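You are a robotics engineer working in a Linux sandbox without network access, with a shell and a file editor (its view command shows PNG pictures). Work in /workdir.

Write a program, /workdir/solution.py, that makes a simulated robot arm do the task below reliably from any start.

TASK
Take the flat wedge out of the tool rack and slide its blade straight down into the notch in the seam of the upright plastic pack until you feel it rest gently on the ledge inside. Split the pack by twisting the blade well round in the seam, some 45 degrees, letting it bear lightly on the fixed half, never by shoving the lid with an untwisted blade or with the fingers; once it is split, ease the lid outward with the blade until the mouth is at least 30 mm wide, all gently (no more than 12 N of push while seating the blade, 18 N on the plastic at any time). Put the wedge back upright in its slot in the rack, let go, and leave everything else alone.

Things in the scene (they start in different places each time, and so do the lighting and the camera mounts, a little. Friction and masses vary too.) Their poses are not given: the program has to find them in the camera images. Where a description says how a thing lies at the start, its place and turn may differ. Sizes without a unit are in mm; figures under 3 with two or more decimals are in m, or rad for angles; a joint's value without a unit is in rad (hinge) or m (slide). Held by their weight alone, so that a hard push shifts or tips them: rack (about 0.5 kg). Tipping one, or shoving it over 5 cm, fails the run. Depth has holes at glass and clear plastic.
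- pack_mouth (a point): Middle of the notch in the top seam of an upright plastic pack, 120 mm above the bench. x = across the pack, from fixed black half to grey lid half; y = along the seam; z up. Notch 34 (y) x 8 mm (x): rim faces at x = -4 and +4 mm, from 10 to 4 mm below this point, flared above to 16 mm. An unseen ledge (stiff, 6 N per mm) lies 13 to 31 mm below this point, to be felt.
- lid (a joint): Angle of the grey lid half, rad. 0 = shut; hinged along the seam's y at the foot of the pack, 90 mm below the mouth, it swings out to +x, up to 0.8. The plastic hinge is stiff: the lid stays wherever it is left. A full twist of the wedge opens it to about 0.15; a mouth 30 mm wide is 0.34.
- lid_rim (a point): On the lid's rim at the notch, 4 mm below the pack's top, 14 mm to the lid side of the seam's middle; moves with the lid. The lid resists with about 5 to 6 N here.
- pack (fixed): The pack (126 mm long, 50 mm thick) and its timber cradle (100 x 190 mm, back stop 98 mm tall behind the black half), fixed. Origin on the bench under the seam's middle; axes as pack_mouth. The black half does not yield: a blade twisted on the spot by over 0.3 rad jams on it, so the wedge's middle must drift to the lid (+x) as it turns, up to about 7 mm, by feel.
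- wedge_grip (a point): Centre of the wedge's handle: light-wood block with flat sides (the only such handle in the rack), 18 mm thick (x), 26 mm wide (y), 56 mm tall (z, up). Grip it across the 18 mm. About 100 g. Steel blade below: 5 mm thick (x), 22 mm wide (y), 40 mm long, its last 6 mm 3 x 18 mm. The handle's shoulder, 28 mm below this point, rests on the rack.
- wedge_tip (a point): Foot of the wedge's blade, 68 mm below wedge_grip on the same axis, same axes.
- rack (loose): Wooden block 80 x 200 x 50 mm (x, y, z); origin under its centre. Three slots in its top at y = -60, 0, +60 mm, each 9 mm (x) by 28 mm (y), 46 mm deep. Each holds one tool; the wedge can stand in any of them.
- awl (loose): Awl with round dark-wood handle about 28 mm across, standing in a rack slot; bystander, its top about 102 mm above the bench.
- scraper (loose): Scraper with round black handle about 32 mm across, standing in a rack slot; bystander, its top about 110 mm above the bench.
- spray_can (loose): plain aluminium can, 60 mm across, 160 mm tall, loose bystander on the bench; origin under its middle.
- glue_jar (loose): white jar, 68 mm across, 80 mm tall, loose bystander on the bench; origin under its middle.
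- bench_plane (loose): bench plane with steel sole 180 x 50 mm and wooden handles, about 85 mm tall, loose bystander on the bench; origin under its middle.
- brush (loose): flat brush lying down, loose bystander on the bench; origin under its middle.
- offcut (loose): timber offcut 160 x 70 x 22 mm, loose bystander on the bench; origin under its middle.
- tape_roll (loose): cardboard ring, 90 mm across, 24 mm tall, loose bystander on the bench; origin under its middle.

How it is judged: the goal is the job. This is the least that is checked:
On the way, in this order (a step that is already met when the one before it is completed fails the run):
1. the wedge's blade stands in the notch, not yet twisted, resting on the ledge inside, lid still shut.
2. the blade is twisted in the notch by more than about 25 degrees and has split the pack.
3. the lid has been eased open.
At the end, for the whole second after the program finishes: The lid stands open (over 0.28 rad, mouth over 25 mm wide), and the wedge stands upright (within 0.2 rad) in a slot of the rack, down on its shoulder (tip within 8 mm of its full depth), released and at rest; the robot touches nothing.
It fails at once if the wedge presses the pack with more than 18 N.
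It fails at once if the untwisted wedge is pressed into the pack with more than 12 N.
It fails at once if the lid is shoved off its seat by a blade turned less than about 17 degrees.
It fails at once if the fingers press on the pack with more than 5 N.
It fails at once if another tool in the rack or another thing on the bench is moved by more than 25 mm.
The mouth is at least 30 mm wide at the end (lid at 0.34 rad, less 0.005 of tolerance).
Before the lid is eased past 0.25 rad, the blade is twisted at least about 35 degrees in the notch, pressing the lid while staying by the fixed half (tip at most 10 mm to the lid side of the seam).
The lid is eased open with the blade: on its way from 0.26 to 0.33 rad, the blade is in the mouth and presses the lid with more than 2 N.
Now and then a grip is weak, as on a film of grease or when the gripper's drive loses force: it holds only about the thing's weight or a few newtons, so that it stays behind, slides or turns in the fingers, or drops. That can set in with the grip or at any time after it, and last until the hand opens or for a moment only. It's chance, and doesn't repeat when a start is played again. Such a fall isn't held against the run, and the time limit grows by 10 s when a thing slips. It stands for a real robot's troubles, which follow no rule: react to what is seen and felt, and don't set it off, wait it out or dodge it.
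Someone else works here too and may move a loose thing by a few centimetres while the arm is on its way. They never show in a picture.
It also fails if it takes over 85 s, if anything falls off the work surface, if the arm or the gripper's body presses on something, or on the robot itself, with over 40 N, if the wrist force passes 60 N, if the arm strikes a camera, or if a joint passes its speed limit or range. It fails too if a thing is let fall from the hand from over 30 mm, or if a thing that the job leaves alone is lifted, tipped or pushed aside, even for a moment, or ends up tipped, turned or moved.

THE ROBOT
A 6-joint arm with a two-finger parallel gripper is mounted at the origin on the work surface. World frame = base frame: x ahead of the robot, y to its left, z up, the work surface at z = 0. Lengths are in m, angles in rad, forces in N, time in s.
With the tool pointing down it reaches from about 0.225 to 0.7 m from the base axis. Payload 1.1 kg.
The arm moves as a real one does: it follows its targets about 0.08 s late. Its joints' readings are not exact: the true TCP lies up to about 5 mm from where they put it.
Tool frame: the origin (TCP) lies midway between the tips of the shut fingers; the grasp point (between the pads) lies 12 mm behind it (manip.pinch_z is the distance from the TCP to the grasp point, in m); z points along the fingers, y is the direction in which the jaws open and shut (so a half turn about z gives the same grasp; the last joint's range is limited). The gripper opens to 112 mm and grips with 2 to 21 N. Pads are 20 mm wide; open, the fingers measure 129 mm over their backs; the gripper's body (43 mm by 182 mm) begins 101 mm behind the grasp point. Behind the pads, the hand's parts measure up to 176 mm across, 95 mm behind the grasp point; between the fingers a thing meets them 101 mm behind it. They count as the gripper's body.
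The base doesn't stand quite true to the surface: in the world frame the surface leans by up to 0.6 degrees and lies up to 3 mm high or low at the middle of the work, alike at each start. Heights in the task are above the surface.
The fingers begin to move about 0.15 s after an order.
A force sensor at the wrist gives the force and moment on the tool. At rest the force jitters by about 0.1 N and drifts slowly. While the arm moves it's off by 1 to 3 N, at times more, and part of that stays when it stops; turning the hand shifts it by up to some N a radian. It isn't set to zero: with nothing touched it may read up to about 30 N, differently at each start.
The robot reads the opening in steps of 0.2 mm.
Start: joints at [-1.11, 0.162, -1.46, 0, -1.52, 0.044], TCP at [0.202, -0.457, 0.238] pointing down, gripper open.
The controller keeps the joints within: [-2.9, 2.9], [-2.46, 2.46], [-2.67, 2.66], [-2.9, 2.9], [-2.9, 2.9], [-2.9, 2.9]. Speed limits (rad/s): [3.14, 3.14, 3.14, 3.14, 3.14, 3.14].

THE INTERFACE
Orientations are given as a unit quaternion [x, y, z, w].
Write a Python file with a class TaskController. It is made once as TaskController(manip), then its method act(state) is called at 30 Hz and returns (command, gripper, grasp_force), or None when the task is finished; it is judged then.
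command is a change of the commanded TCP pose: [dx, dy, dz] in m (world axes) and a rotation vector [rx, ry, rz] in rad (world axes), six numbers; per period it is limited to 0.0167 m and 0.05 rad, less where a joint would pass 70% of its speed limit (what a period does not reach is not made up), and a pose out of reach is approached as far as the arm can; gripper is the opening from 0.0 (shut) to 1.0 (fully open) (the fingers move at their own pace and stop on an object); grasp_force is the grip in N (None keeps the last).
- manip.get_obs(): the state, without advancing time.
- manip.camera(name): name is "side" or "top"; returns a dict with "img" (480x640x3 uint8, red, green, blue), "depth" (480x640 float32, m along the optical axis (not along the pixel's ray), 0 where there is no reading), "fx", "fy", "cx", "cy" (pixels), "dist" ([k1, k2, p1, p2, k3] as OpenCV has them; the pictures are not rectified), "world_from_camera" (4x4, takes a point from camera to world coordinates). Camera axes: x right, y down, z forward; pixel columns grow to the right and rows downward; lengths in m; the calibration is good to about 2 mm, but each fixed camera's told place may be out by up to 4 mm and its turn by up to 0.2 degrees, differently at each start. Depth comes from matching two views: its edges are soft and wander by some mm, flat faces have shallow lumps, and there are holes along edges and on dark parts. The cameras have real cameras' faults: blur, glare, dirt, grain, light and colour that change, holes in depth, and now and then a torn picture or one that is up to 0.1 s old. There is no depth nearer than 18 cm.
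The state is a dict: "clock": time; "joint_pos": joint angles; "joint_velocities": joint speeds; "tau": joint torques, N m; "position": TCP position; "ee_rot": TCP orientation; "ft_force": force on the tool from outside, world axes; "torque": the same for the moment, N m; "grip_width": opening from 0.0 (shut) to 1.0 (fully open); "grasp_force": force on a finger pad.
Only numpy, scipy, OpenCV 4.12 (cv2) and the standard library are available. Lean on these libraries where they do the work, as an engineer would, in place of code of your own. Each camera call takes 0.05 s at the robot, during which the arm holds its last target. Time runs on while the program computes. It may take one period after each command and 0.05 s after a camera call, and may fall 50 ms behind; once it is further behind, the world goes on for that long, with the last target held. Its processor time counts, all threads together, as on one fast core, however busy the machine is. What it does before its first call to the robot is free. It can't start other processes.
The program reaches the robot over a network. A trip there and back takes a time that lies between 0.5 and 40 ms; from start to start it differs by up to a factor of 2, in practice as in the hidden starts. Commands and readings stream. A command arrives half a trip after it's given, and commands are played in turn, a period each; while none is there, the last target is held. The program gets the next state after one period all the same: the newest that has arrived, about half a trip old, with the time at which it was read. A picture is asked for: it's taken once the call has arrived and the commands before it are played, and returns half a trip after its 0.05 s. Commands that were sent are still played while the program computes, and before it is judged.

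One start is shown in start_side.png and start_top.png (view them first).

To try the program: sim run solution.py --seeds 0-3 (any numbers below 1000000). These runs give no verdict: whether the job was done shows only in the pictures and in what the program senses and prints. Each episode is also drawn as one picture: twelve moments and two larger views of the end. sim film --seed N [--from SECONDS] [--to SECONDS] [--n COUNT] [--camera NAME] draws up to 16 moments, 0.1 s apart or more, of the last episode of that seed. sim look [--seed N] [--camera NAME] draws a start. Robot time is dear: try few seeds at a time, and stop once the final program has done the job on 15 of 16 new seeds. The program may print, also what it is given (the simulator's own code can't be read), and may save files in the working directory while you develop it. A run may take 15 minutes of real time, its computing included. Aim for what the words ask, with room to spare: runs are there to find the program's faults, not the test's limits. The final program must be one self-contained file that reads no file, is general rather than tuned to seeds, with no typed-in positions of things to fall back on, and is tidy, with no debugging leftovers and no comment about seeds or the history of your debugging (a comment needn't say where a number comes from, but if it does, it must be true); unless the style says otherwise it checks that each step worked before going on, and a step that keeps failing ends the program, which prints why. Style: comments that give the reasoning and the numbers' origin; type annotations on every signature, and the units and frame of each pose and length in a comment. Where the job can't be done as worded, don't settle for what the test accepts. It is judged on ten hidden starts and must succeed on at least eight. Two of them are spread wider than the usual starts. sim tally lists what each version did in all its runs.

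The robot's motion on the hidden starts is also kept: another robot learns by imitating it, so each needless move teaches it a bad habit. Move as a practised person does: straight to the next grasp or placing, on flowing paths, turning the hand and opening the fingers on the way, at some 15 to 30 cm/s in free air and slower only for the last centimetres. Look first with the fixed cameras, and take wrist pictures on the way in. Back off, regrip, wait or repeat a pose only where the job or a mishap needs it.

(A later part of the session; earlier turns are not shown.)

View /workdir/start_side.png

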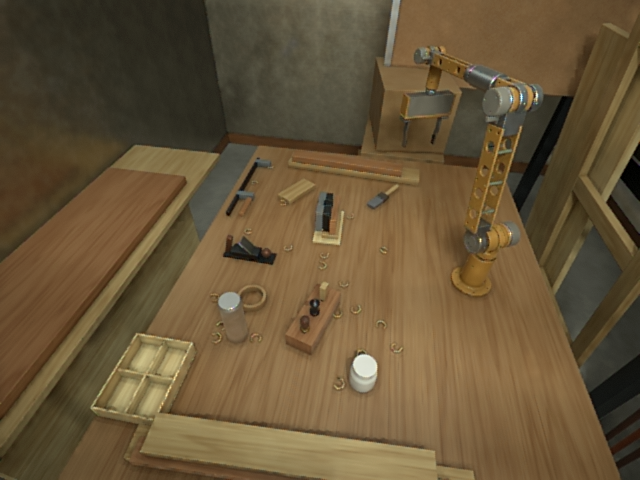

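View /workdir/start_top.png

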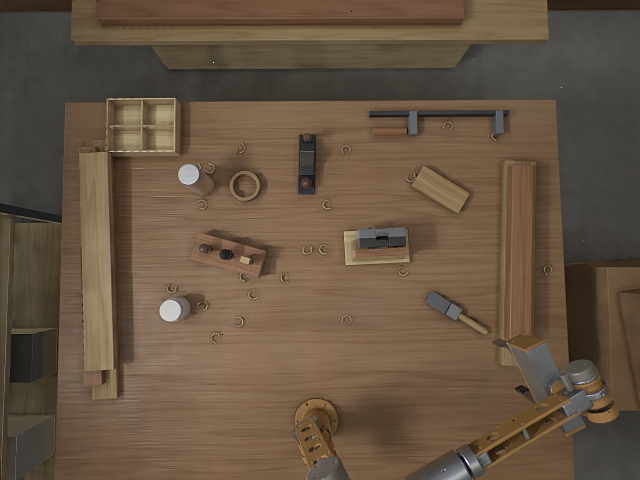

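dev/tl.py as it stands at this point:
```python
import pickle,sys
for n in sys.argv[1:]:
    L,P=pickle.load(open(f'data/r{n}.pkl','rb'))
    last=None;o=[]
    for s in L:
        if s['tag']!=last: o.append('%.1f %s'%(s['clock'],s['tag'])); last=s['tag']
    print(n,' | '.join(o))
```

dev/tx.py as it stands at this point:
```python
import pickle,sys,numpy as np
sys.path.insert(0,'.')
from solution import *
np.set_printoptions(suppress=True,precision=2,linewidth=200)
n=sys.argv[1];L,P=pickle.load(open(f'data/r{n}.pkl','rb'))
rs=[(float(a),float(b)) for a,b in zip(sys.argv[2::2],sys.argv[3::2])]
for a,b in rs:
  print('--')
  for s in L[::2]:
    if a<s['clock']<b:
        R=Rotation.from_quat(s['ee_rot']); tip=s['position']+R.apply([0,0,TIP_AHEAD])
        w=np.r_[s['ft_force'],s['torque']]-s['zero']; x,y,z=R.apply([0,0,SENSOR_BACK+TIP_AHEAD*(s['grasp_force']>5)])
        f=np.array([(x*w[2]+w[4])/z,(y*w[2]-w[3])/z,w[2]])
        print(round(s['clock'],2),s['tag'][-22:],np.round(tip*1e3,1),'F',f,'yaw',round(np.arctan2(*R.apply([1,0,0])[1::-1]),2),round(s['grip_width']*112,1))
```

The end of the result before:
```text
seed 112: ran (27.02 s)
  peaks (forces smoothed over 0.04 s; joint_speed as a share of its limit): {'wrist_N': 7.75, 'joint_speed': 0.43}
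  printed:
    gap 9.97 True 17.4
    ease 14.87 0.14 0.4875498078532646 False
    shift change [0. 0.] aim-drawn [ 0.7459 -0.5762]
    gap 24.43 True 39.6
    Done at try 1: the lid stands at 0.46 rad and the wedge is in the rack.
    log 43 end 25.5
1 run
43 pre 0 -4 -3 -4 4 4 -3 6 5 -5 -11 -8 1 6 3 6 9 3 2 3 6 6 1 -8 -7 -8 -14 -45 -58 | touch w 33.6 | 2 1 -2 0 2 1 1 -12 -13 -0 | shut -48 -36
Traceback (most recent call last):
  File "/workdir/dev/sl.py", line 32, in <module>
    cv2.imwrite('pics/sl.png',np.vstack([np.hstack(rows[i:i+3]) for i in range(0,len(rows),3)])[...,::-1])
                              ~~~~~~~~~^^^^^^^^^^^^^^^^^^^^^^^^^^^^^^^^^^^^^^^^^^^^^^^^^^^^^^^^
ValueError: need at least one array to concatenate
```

```bash
cd /workdir && python3 dev/tl.py 43; python3 dev/tx.py 43 3 5.6 18 24.5 | cut -c1-90
```

```text
43 0.0 pick.come_.glide | 2.0 pick.reach.glide | 2.9 pick.close.pause | 2.9 pick.close | 3.5 pick.close.glide | 3.8 pick.close | 4.4 pick.close.shut | 4.4 pick.glide | 5.2 open_.glide | 7.8 open_.seat.try_g.try_g.land.feel_ | 9.5 open_.seat.try_g.try_g.land | 10.0 open_.split | 11.9 open_.split.glide | 12.5 open_.ease.ease | 14.6 open_.ease.ease.glide | 14.9 put_b | 15.0 put_b.put_b.come_.glide | 17.4 put_b.put_b.reach.glide | 17.9 put_b.put_b.try_g.try_g.land.feel_ | 18.9 put_b.put_b.try_g.try_g.land | 19.0 put_b.put_b.try_g.try_g.glide | 19.2 put_b.put_b.try_g.try_g.centr.feel_ | 20.6 put_b.put_b.try_g.try_g.centr.glide | 20.9 put_b.put_b.try_g.try_g.centr.feel_ | 22.2 put_b.put_b.try_g.try_g.centr.glide | 22.6 put_b.put_b.try_g.try_g.land.feel_ | 24.3 put_b.put_b.try_g.try_g.land | 24.4 put_b.put_b.let_g | 24.7 put_b.put_b.glide | 25.5 
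--
3.03 pick.close [ 468.3 -228.7   15.9] F [0.03 0.01 0.19] yaw -1.74 45.9
3.1 pick.close [ 468.2 -228.6   15.8] F [-0.05 -0.01  0.15] yaw -1.74 42.2
3.17 pick.close [ 468.  -228.8   15.7] F [-0.05  0.1  -0.17] yaw -1.74 40.7
3.23 pick.close [ 467.5 -229.5   15.4] F [-0.03  0.09  0.11] yaw -1.73 39.6
3.3 pick.close [ 466.8 -230.5   14.7] F [ 0.15  0.03 -0.51] yaw -1.73 38.0
3.37 pick.close [ 465.8 -231.6   14.2] F [-0.04  0.09  0.03] yaw -1.74 36.3
3.43 pick.close [ 465.7 -232.5   14.3] F [ 0.01  0.04 -0.26] yaw -1.74 34.5
3.5 pick.close.glide [ 466.1 -232.8   14.7] F [-0.01  0.09 -0.1 ] yaw -1.74 32.7
3.57 pick.close.glide [ 466.5 -233.    15.1] F [ 0.03  0.04 -0.07] yaw -1.74 31.0
3.63 pick.close.glide [ 467.2 -233.4   15.3] F [-0.01 -0.01 -0.05] yaw -1.74 29.5
3.7 pick.close.glide [ 468.  -233.7   15.5] F [-0.26  0.1  -0.03] yaw -1.74 29.0
3.77 pick.close.glide [ 471.3 -234.7   15.5] F [0.01 0.09 0.43] yaw -1.74 28.8
3.83 pick.close [ 474.5 -235.8   15.7] F [ 0.09 -0.02  0.58] yaw -1.74 28.8
3.9 pick.close [ 474.7 -235.6   15.7] F [ 0.14 -0.01 -0.08] yaw -1.74 28.8
3.97 pick.close [ 474.6 -235.4   15.7] F [ 0.04  0.07 -0.2 ] yaw -1.74 28.6
4.03 pick.close [ 474.5 -235.2   15.7] F [ 0.06  0.02 -0.24] yaw -1.74 27.5
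4.1 pick.close [ 474.5 -235.1   15.7] F [ 0.06 -0.   -0.03] yaw -1.74 25.7
4.17 pick.close [ 474.  -234.8   15.7] F [-0.13 -0.11  0.55] yaw -1.74 24.2
4.23 pick.close [ 473.  -234.2   15.7] F [-0.14  0.    0.22] yaw -1.74 22.4
4.3 pick.close [ 472.1 -233.9   15.7] F [-0.75 -0.02  0.97] yaw -1.74 20.7
4.37 pick.close.shut [ 472.2 -233.8   15.7] F [-0.55  0.02  0.35] yaw -1.74 18.9
4.43 pick.glide [ 472.4 -233.8   15.7] F [-0.08 -0.17  0.08] yaw -1.74 18.0
4.5 pick.glide [ 472.4 -233.8   15.7] F [-0.09 -0.21 -0.  ] yaw -1.74 18.0
4.57 pick.glide [ 472.4 -233.8   15.7] F [-0.1  -0.13 -0.16] yaw -1.74 18.0
4.63 pick.glide [ 472.6 -233.7   15.7] F [ 0.03  0.07 -0.99] yaw -1.74 18.0
4.7 pick.glide [ 473.  -233.7   16.1] F [-0.05  0.03 -0.88] yaw -1.74 18.0
4.77 pick.glide [ 473.  -233.7   17.2] F [-0.05 -0.05 -0.79] yaw -1.74 18.0
4.83 pick.glide [ 473.  -233.7   19.7] F [-0.06  0.03 -1.56] yaw -1.74 18.0
4.9 pick.glide [ 473.  -233.7   23.1] F [-0.1   0.03 -1.04] yaw -1.74 18.0
4.97 pick.glide [ 473.1 -233.8   27. ] F [-0.52  0.06 -1.26] yaw -1.74 18.0
5.03 pick.glide [ 473.1 -233.8   31.3] F [-0.64  0.09 -1.17] yaw -1.74 18.0
5.1 pick.glide [ 473.1 -233.8   36. ] F [-0.93  0.16 -0.83] yaw -1.74 18.0
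5.17 pick.glide [ 473.1 -233.8   41.3] F [-1.21  0.24 -1.5 ] yaw -1.74 18.0
5.23 open_.glide [ 473.4 -233.9   47.1] F [-1.21  0.26 -2.12] yaw -1.74 18.0
5.3 open_.glide [ 474.5 -234.3   54.1] F [-0.57 -0.07 -3.44] yaw -1.74 18.0
5.37 open_.glide [ 474.9 -234.5   63.4] F [-0.02 -0.07 -3.15] yaw -1.74 18.0
5.43 open_.glide [ 475.7 -234.9   75.2] F [-0.03 -0.04 -3.34] yaw -1.74 18.0
5.5 open_.glide [ 476.6 -235.2   90. ] F [ 0.06  0.03 -2.79] yaw -1.74 18.0
5.57 open_.glide [ 477.2 -235.5  107.5] F [ 0.05 -0.05 -1.7 ] yaw -1.74 18.0
--
18.03 try_g.try_g.land.feel_ [ 474.9 -234.9   67.2] F [-0.07  0.03  0.96] yaw -1.73 18.0
18.1 try_g.try_g.land.feel_ [ 475.  -234.9   65.8] F [0.02 0.01 0.37] yaw -1.73 18.0
18.17 try_g.try_g.land.feel_ [ 474.9 -234.8   64.4] F [ 0.1   0.04 -0.24] yaw -1.73 18.0
18.23 try_g.try_g.land.feel_ [ 474.8 -234.7   62.8] F [ 0.06  0.04 -0.31] yaw -1.73 18.0
18.3 try_g.try_g.land.feel_ [ 474.7 -234.7   61.2] F [ 0.02 -0.07 -0.28] yaw -1.73 18.0
18.37 try_g.try_g.land.feel_ [ 474.6 -234.6   59.7] F [-0.02 -0.    0.27] yaw -1.73 18.0
18.43 try_g.try_g.land.feel_ [ 474.6 -234.6   58.1] F [-0.02  0.    0.26] yaw -1.73 18.0
18.5 try_g.try_g.land.feel_ [ 474.5 -234.5   56.5] F [ 0.   -0.   -0.43] yaw -1.73 18.0
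18.57 try_g.try_g.land.feel_ [ 474.4 -234.5   55. ] F [-0.03  0.04 -0.01] yaw -1.73 18.0
18.63 try_g.try_g.land.feel_ [ 474.3 -234.4   53.4] F [0.02 0.03 0.24] yaw -1.73 18.0
18.7 try_g.try_g.land.feel_ [ 474.4 -234.5   51.9] F [-0.    0.04  0.66] yaw -1.73 18.0
18.77 try_g.try_g.land.feel_ [ 474.4 -234.5   50.3] F [-0.01 -0.06  0.11] yaw -1.73 18.0
18.83 try_g.try_g.land.feel_ [ 474.4 -234.5   49.7] F [0.05 0.12 2.86] yaw -1.73 18.0
18.9 put_b.try_g.try_g.land [ 474.4 -234.5   49.7] F [0.07 0.17 3.88] yaw -1.73 18.0
18.97 ut_b.try_g.try_g.glide [ 474.4 -234.5   49.7] F [0.05 0.18 3.87] yaw -1.73 18.0
19.03 ut_b.try_g.try_g.glide [ 474.4 -234.5   49.7] F [0.06 0.08 3.82] yaw -1.73 18.0
19.1 ut_b.try_g.try_g.glide [ 474.4 -234.5   49.7] F [0.04 0.15 3.82] yaw -1.73 18.0
19.17 ut_b.try_g.try_g.glide [ 474.3 -234.5   49.7] F [ 0.59 -0.22  2.02] yaw -1.73 18.0
19.23 ry_g.try_g.centr.feel_ [ 472.8 -233.8   49.6] F [-0.06  0.04  0.09] yaw -1.73 18.0
19.3 ry_g.try_g.centr.feel_ [ 471.9 -233.4   49.7] F [-0.07  0.04  0.81] yaw -1.73 18.0
19.37 ry_g.try_g.centr.feel_ [ 472.2 -233.5   50.1] F [-0.03  0.01  0.2 ] yaw -1.73 18.0
19.43 ry_g.try_g.centr.feel_ [ 473.2 -233.9   51.6] F [ 0.08 -0.05  0.41] yaw -1.73 18.0
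19.5 ry_g.try_g.centr.feel_ [ 473.1 -234.    52.8] F [0.04 0.05 0.27] yaw -1.73 18.0
19.57 ry_g.try_g.centr.feel_ [ 472.1 -233.8   53.2] F [ 0.01 -0.01 -0.22] yaw -1.73 18.0
19.63 ry_g.try_g.centr.feel_ [ 470.8 -233.6   53.3] F [ 0.06 -0.04  0.16] yaw -1.73 18.0
19.7 ry_g.try_g.centr.feel_ [ 469.5 -233.5   53.3] F [0.06 0.   0.24] yaw -1.73 18.0
19.77 ry_g.try_g.centr.feel_ [ 468.6 -233.4   53.3] F [ 0.79 -0.04 -0.49] yaw -1.73 18.0
19.83 ry_g.try_g.centr.feel_ [ 468.4 -233.4   53.7] F [ 1.51 -0.5  -0.07] yaw -1.74 18.0
19.9 ry_g.try_g.centr.feel_ [ 468.1 -233.    53.8] F [ 0.72 -0.29  0.58] yaw -1.74 18.0
19.97 ry_g.try_g.centr.feel_ [ 468.1 -233.    53.8] F [ 1.36 -0.41 -0.17] yaw -1.73 18.0
20.03 ry_g.try_g.centr.feel_ [ 468.1 -233.    53.8] F [ 0.98 -0.35  0.24] yaw -1.73 18.0
20.1 ry_g.try_g.centr.feel_ [ 468.2 -233.    53.5] F [ 0.37 -0.07  0.37] yaw -1.73 18.0
20.17 ry_g.try_g.centr.feel_ [ 468.3 -233.2   53. ] F [-0.03 -0.    0.23] yaw -1.73 18.0
20.23 ry_g.try_g.centr.feel_ [ 469.1 -233.9   52.8] F [-0.02  0.08 -0.48] yaw -1.73 18.0
20.3 ry_g.try_g.centr.feel_ [ 470.5 -235.    52.8] F [-0.08 -0.12  0.2 ] yaw -1.74 18.0
20.37 ry_g.try_g.centr.feel_ [ 472.5 -235.3   52.9] F [0.13 0.01 0.61] yaw -1.73 18.0
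20.43 ry_g.try_g.centr.feel_ [ 473.7 -235.5   53. ] F [-0.03 -0.01  0.41] yaw -1.73 18.0
20.5 ry_g.try_g.centr.feel_ [ 473.6 -234.9   52.9] F [ 0.02  0.11 -0.18] yaw -1.73 18.0
20.57 ry_g.try_g.centr.glide [ 474.  -234.6   52.9] F [-1.29  0.08  0.74] yaw -1.73 18.0
20.63 ry_g.try_g.centr.glide [ 474.6 -234.6   52.4] F [-1.08  0.1  -0.18] yaw -1.73 18.0
20.7 ry_g.try_g.centr.glide [ 474.9 -234.6   52.4] F [-1.39  0.43  0.37] yaw -1.73 18.0
20.77 ry_g.try_g.centr.glide [ 475.2 -234.7   52.6] F [-0.28  0.01  0.28] yaw -1.73 18.0
20.83 ry_g.try_g.centr.glide [ 475.1 -234.6   53.1] F [-0.02 -0.04 -0.05] yaw -1.73 18.0
20.9 ry_g.try_g.centr.feel_ [ 474.8 -234.6   53.3] F [-0.05 -0.04 -0.45] yaw -1.73 18.0
20.97 ry_g.try_g.centr.feel_ [ 474.1 -234.3   53.3] F [-0.04 -0.02 -0.05] yaw -1.73 18.0
21.03 ry_g.try_g.centr.feel_ [ 473.4 -234.5   53.2] F [ 0.    0.03 -0.17] yaw -1.73 18.0
21.1 ry_g.try_g.centr.feel_ [ 472.9 -235.4   53.2] F [ 0.03 -0.02 -0.06] yaw -1.73 18.0
21.17 ry_g.try_g.centr.feel_ [ 472.4 -236.6   53.2] F [0.02 0.07 0.79] yaw -1.73 18.0
21.23 ry_g.try_g.centr.feel_ [ 471.9 -238.2   53.2] F [ 0.03 -0.01  1.48] yaw -1.73 18.0
21.3 ry_g.try_g.centr.feel_ [ 471.5 -239.    53.2] F [0.65 1.63 0.4 ] yaw -1.73 18.0
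21.37 ry_g.try_g.centr.feel_ [ 471.5 -238.2   53.2] F [-0.05  0.14  0.78] yaw -1.72 18.0
21.43 ry_g.try_g.centr.feel_ [ 471.2 -238.8   53.2] F [0.15 0.26 0.29] yaw -1.73 18.0
21.5 ry_g.try_g.centr.feel_ [ 471.2 -238.7   53.2] F [-0.02  0.08  0.39] yaw -1.73 18.0
21.57 ry_g.try_g.centr.feel_ [ 471.5 -238.4   53.2] F [-0.03  0.01  0.48] yaw -1.73 18.0
21.63 ry_g.try_g.centr.feel_ [ 471.8 -238.3   53.2] F [-0.02 -0.05  0.31] yaw -1.73 18.0
21.7 ry_g.try_g.centr.feel_ [ 471.8 -238.3   53.2] F [ 0.11 -0.    0.45] yaw -1.73 18.0
21.77 ry_g.try_g.centr.feel_ [ 471.3 -238.1   53.1] F [-0.14 -0.32  0.21] yaw -1.74 18.0
21.83 ry_g.try_g.centr.feel_ [ 471.5 -236.3   53. ] F [0.01 0.01 0.42] yaw -1.74 18.0
21.9 ry_g.try_g.centr.feel_ [ 471.7 -234.7   53. ] F [ 0.02 -0.    0.35] yaw -1.73 18.0
21.97 ry_g.try_g.centr.feel_ [ 472.  -233.1   53. ] F [-0.01 -0.03  0.27] yaw -1.73 18.0
22.03 ry_g.try_g.centr.feel_ [ 472.2 -231.6   53.1] F [ 0.02 -0.03  0.76] yaw -1.73 18.0
22.1 ry_g.try_g.centr.feel_ [ 472.4 -230.2   53.1] F [ 0.01 -0.01 -0.2 ] yaw -1.73 18.0
22.17 ry_g.try_g.centr.feel_ [ 472.6 -228.8   53.1] F [0.01 0.02 0.85] yaw -1.73 18.0
22.23 ry_g.try_g.centr.glide [ 472.6 -228.5   53.2] F [-0.08 -1.32  0.05] yaw -1.73 18.0
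22.3 ry_g.try_g.centr.glide [ 472.5 -228.5   53.4] F [-0.12 -1.4  -0.08] yaw -1.73 18.0
22.37 ry_g.try_g.centr.glide [ 472.5 -228.5   53.3] F [-0.12 -1.38 -0.06] yaw -1.73 18.0
22.43 ry_g.try_g.centr.glide [ 472.3 -228.6   53.2] F [ 0.15 -0.37  0.57] yaw -1.73 18.0
22.5 ry_g.try_g.centr.glide [ 471.  -229.3   53.1] F [-0.04 -0.01  0.71] yaw -1.73 18.0
22.57 try_g.try_g.land.feel_ [ 470.  -230.6   53.1] F [-0.13 -0.16  0.13] yaw -1.73 18.0
22.63 try_g.try_g.land.feel_ [ 470.2 -231.4   53.1] F [-0.1  -0.02  0.29] yaw -1.73 18.0
22.7 try_g.try_g.land.feel_ [ 471.1 -232.1   52.2] F [ 0.01  0.01 -0.26] yaw -1.73 18.0
22.77 try_g.try_g.land.feel_ [ 472.3 -232.8   51.1] F [-0.05  0.03  0.02] yaw -1.73 18.0
22.83 try_g.try_g.land.feel_ [ 473.5 -233.7   50.1] F [-0.01 -0.01  0.32] yaw -1.73 18.0
22.9 try_g.try_g.land.feel_ [ 474.3 -234.3   49.1] F [-0.07 -0.05  0.72] yaw -1.73 18.0
22.97 try_g.try_g.land.feel_ [ 474.  -234.3   47.3] F [ 0.07 -0.01  0.93] yaw -1.73 18.0
23.03 try_g.try_g.land.feel_ [ 473.4 -234.2   45.3] F [ 0.01 -0.04  0.5 ] yaw -1.73 18.0
23.1 try_g.try_g.land.feel_ [ 473.  -234.1   43.4] F [-0.07 -0.01  0.7 ] yaw -1.73 18.0
23.17 try_g.try_g.land.feel_ [ 472.6 -234.    41.6] F [-0.04 -0.01  0.23] yaw -1.73 18.0
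23.23 try_g.try_g.land.feel_ [ 472.4 -234.    39.8] F [-0.05  0.06  0.51] yaw -1.73 18.0
23.3 try_g.try_g.land.feel_ [ 472.2 -233.9   38.2] F [-0.02  0.02  0.08] yaw -1.73 18.0
23.37 try_g.try_g.land.feel_ [ 472.1 -233.9   36.6] F [ 0.01 -0.01  0.32] yaw -1.73 18.0
23.43 try_g.try_g.land.feel_ [ 472.  -233.9   35. ] F [ 0.01 -0.03  0.72] yaw -1.73 18.0
23.5 try_g.try_g.land.feel_ [ 471.9 -233.9   33.4] F [ 0.03 -0.01  0.17] yaw -1.73 18.0
23.57 try_g.try_g.land.feel_ [ 471.9 -233.8   31.9] F [ 0.03 -0.04 -0.13] yaw -1.73 18.0
23.63 try_g.try_g.land.feel_ [ 471.9 -233.8   30.3] F [-0.1   0.    0.42] yaw -1.73 18.0
23.7 try_g.try_g.land.feel_ [ 471.9 -233.8   28.8] F [-0.04 -0.01 -0.13] yaw -1.73 18.0
23.77 try_g.try_g.land.feel_ [ 471.8 -233.8   27.3] F [-0.02 -0.02  0.47] yaw -1.73 18.0
23.83 try_g.try_g.land.feel_ [ 471.8 -233.8   25.7] F [0.05 0.03 0.35] yaw -1.73 18.0
23.9 try_g.try_g.land.feel_ [ 471.8 -233.8   24.2] F [-0.05 -0.01  0.69] yaw -1.73 18.0
23.97 try_g.try_g.land.feel_ [ 471.8 -233.8   22.7] F [-0.06 -0.01  0.41] yaw -1.73 18.0
24.03 try_g.try_g.land.feel_ [ 471.8 -233.8   21.1] F [-0.03 -0.03 -0.1 ] yaw -1.73 18.0
24.1 try_g.try_g.land.feel_ [ 471.8 -233.8   19.6] F [ 0.03 -0.02  0.43] yaw -1.73 18.0
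24.17 try_g.try_g.land.feel_ [ 471.8 -233.8   18.1] F [ 0.03 -0.    0.02] yaw -1.73 18.0
24.23 try_g.try_g.land.feel_ [ 471.8 -233.8   16.5] F [-0.05 -0.02  0.36] yaw -1.73 18.0
24.3 try_g.try_g.land.feel_ [ 471.9 -233.9   15.7] F [0.04 0.27 4.54] yaw -1.73 18.0
24.37 put_b.try_g.try_g.land [ 471.9 -233.9   15.7] F [0.02 0.21 3.96] yaw -1.73 18.0
24.43 put_b.put_b.let_g [ 471.9 -233.9   15.7] F [0.11 0.19 3.95] yaw -1.73 18.0
```

```bash
cd /workdir && md5sum solution.py; sim run solution.py --seeds 120-125 | grep -v "printed"
```

```text
d4ed24b9a71d51736aecc861a238d587  solution.py
seed 120: ran (21.99 s, 0.07 s of it while the program computed)
  peaks (forces smoothed over 0.04 s; joint_speed as a share of its limit): {'wrist_N': 7.53, 'joint_speed': 0.4}
    Done at try 1: the lid stands at 0.46 rad and the wedge is in the rack.
seed 121: ran (24.17 s, 0.06 s of it while the program computed)
  peaks (forces smoothed over 0.04 s; joint_speed as a share of its limit): {'wrist_N': 7.97, 'joint_speed': 0.4}
    Done at try 1: the lid stands at 0.46 rad and the wedge is in the rack.
seed 122: ran (24.84 s, 0.12 s of it while the program computed)
  peaks (forces smoothed over 0.04 s; joint_speed as a share of its limit): {'wrist_N': 7.68, 'joint_speed': 0.4}
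    Done at try 1: the lid stands at 0.44 rad and the wedge is in the rack.
seed 123: ran (24.27 s, 0.14 s of it while the program computed)
  peaks (forces smoothed over 0.04 s; joint_speed as a share of its limit): {'wrist_N': 7.4, 'joint_speed': 0.4}
    Done at try 1: the lid stands at 0.45 rad and the wedge is in the rack.
seed 124: ran (25.5 s, 0.06 s of it while the program computed)
  peaks (forces smoothed over 0.04 s; joint_speed as a share of its limit): {'wrist_N': 7.79, 'joint_speed': 0.4}
    Done at try 1: the lid stands at 0.45 rad and the wedge is in the rack.
seed 125: ran (24.06 s, 0.07 s of it while the program computed)
  peaks (forces smoothed over 0.04 s; joint_speed as a share of its limit): {'wrist_N': 7.34, 'joint_speed': 0.39}
    Done at try 1: the lid stands at 0.48 rad and the wedge is in the rack.
seed 120 drawn, picture: /workdir/pics/film_79_120.png
seed 121 drawn, picture: /workdir/pics/film_79_121.png
seed 122 drawn, picture: /workdir/pics/film_79_122.png
seed 123 drawn, picture: /workdir/pics/film_79_123.png
seed 124 drawn, picture: /workdir/pics/film_79_124.png
seed 125 drawn, picture: /workdir/pics/film_79_125.png
6 run
```

```bash
cd /workdir && sim run solution.py --seeds 126-130 | grep -v "printed"
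```

```text
seed 126: ran (22.6 s, 0.07 s of it while the program computed)
  peaks (forces smoothed over 0.04 s; joint_speed as a share of its limit): {'wrist_N': 7.23, 'joint_speed': 0.4}
    Done at try 1: the lid stands at 0.43 rad and the wedge is in the rack.
seed 127: ran (21.94 s, 0.07 s of it while the program computed)
  peaks (forces smoothed over 0.04 s; joint_speed as a share of its limit): {'wrist_N': 7.58, 'joint_speed': 0.39}
    Done at try 1: the lid stands at 0.49 rad and the wedge is in the rack.
seed 128: ran (24.27 s, 0.07 s of it while the program computed)
  peaks (forces smoothed over 0.04 s; joint_speed as a share of its limit): {'wrist_N': 7.8, 'joint_speed': 0.41}
    Done at try 1: the lid stands at 0.46 rad and the wedge is in the rack.
seed 129: ran (24.95 s, 0.07 s of it while the program computed)
  peaks (forces smoothed over 0.04 s; joint_speed as a share of its limit): {'wrist_N': 7.48, 'joint_speed': 0.45}
    Done at try 1: the lid stands at 0.44 rad and the wedge is in the rack.
seed 130: ran (23.4 s)
  peaks (forces smoothed over 0.04 s; joint_speed as a share of its limit): {'wrist_N': 7.29, 'joint_speed': 0.41}
    Done at try 1: the lid stands at 0.46 rad and the wedge is in the rack.
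seed 126 drawn, picture: /workdir/pics/film_84_126.png
seed 127 drawn, picture: /workdir/pics/film_84_127.png
seed 128 drawn, picture: /workdir/pics/film_84_128.png
seed 129 drawn, picture: /workdir/pics/film_84_129.png
seed 130 drawn, picture: /workdir/pics/film_84_130.png
5 run
```

```bash
cd /workdir && sim run solution.py --seeds 131-135 | grep -v "printed"; sim tally | tail -4; md5sum solution.py
python3 - <<'E'
import glob,os,cv2,numpy as np
ims=[]
for s in range(120,136):
    f=max(glob.glob(f'pics/film_*_{s}.png'),key=os.path.getmtime); im=cv2.imread(f)[675:,600:]
    c=cv2.resize(im[110:380,140:460],None,fx=1.4,fy=1.4,interpolation=cv2.INTER_CUBIC); cv2.putText(c,str(s),(5,25),0,0.8,(0,255,255),2); ims.append(c)
cv2.imwrite('pics/ends.png',np.vstack([np.hstack(ims[i:i+4]) for i in range(0,16,4)]))
E
```

View /workdir/pics/ends.png

```text
seed 131: ran (22.6 s, 0.07 s of it while the program computed)
  peaks (forces smoothed over 0.04 s; joint_speed as a share of its limit): {'wrist_N': 7.37, 'joint_speed': 0.4}
    Done at try 1: the lid stands at 0.41 rad and the wedge is in the rack.
seed 132: ran (23.66 s, 0.06 s of it while the program computed)
  peaks (forces smoothed over 0.04 s; joint_speed as a share of its limit): {'wrist_N': 7.8, 'joint_speed': 0.41}
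    Done at try 1: the lid stands at 0.48 rad and the wedge is in the rack.
seed 133: ran (23.16 s, 0.08 s of it while the program computed)
  peaks (forces smoothed over 0.04 s; joint_speed as a share of its limit): {'wrist_N': 7.42, 'joint_speed': 0.41}
    Done at try 1: the lid stands at 0.44 rad and the wedge is in the rack.
seed 134: ran (24.72 s, 0.07 s of it while the program computed)
  peaks (forces smoothed over 0.04 s; joint_speed as a share of its limit): {'wrist_N': 7.12, 'joint_speed': 0.41}
    Done at try 1: the lid stands at 0.42 rad and the wedge is in the rack.
seed 135: ran (22.37 s, 0.06 s of it while the program computed)
  peaks (forces smoothed over 0.04 s; joint_speed as a share of its limit): {'wrist_N': 7.47, 'joint_speed': 0.38}
    Done at try 1: the lid stands at 0.45 rad and the wedge is in the rack.
seed 131 drawn, picture: /workdir/pics/film_89_131.png
seed 132 drawn, picture: /workdir/pics/film_89_132.png
seed 133 drawn, picture: /workdir/pics/film_89_133.png
seed 134 drawn, picture: /workdir/pics/film_89_134.png
seed 135 drawn, picture: /workdir/pics/film_89_135.png
5 run
version 21, solution.py: 6 runs, on seeds 105,110-114; peak wrist force 8 N, highest fall 0 mm, largest shift of a thing to be left alone 0 mm
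version 22, dev/run.py: 1 runs, on seeds 112; peak wrist force 8 N, highest fall 0 mm, largest shift of a thing to be left alone 4 mm
version 23, dev/run.py: 1 runs, on seeds 112; peak wrist force 8 N, highest fall 0 mm, largest shift of a thing to be left alone 1 mm
version 24, solution.py as it stands: 16 runs, on seeds 120-135; peak wrist force 8 N, highest fall 0 mm, largest shift of a thing to be left alone 0 mm
d4ed24b9a71d51736aecc861a238d587  solution.py
```

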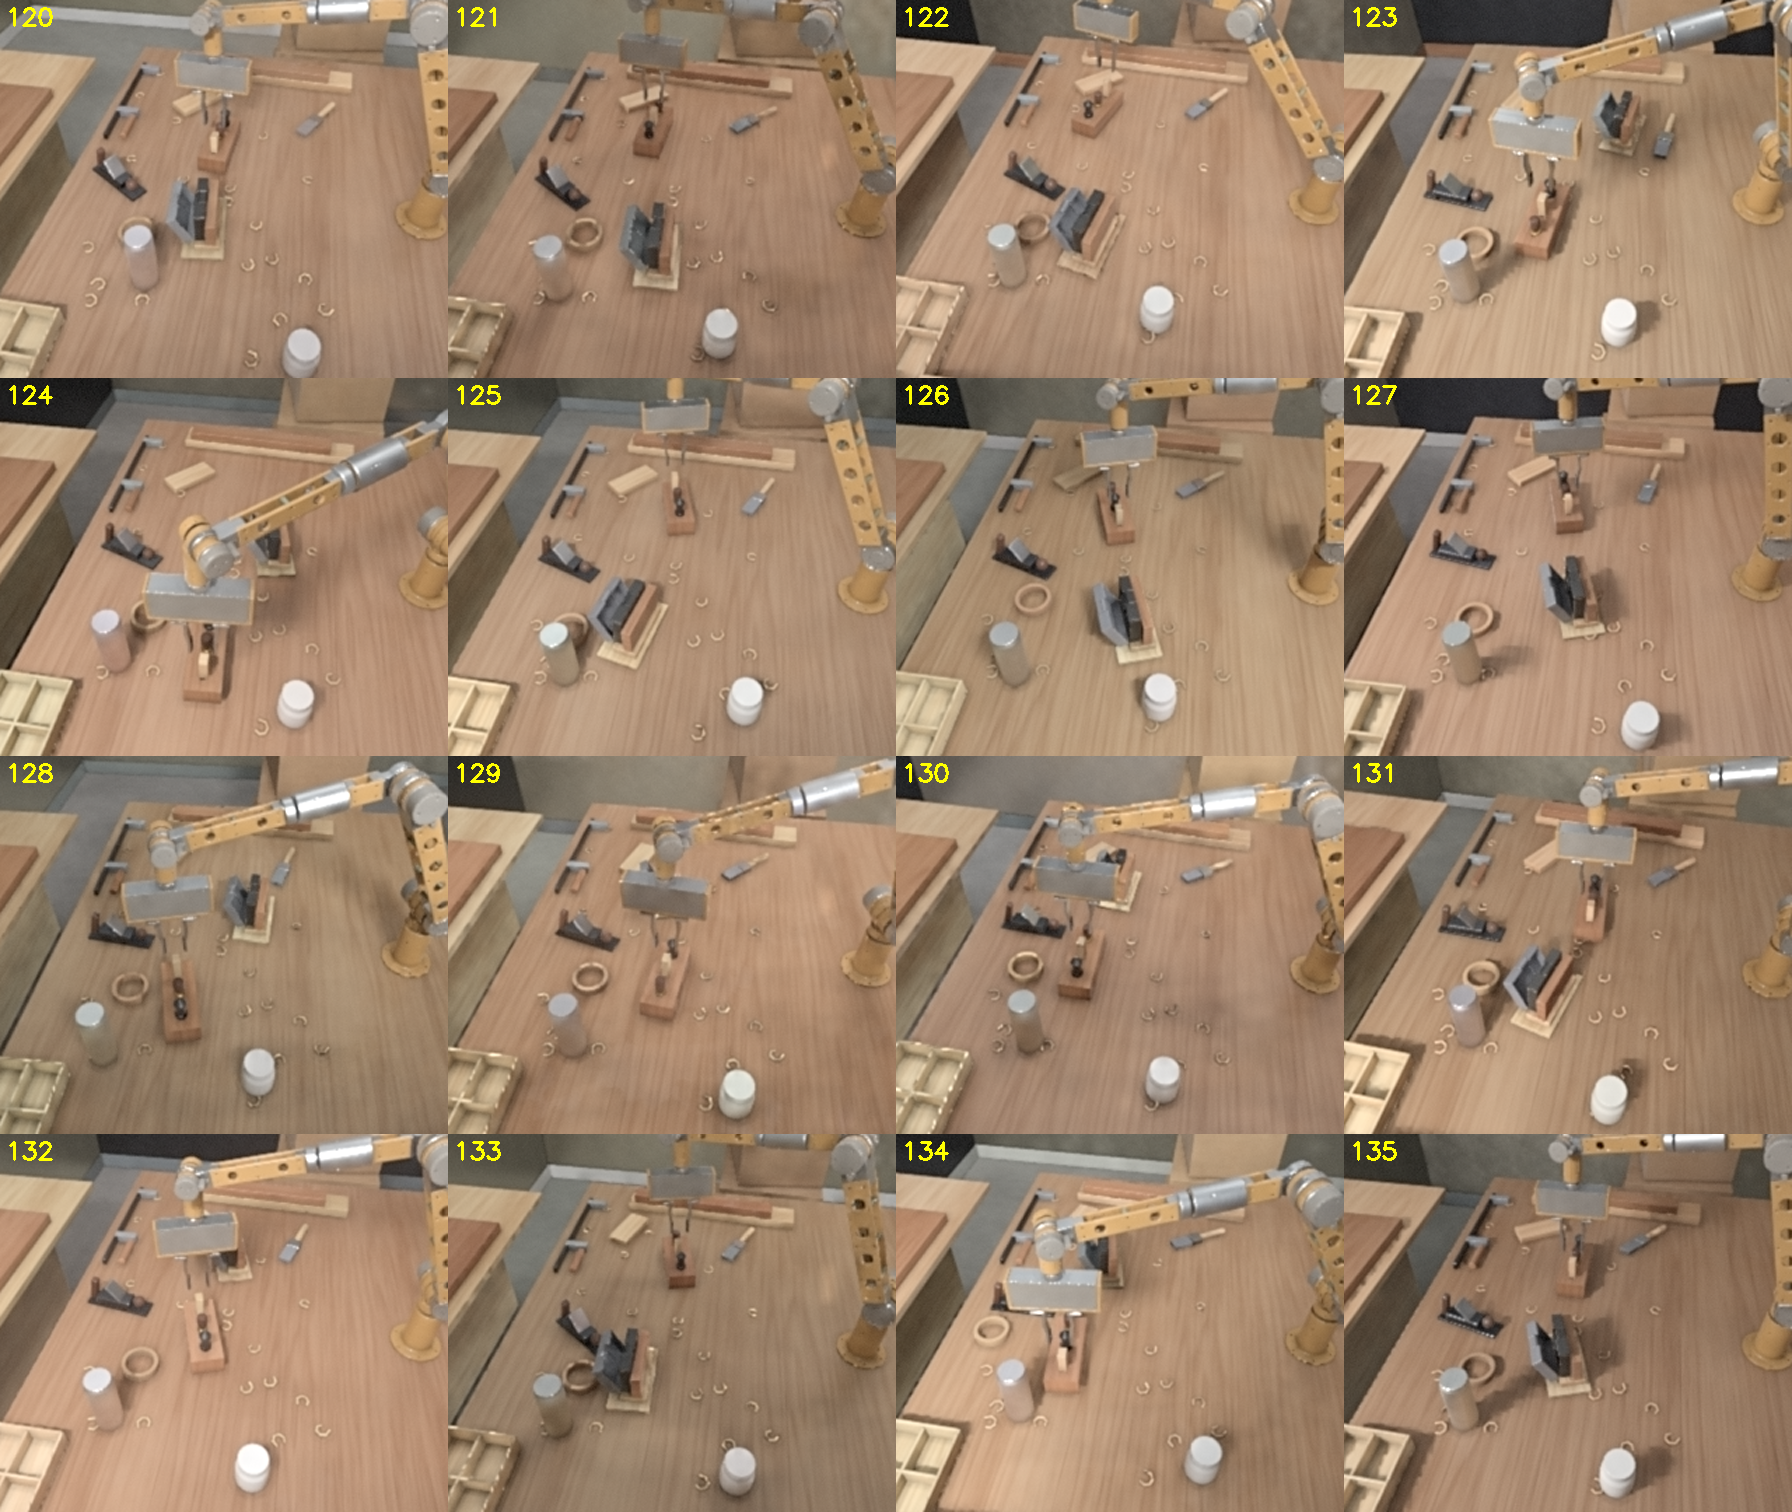

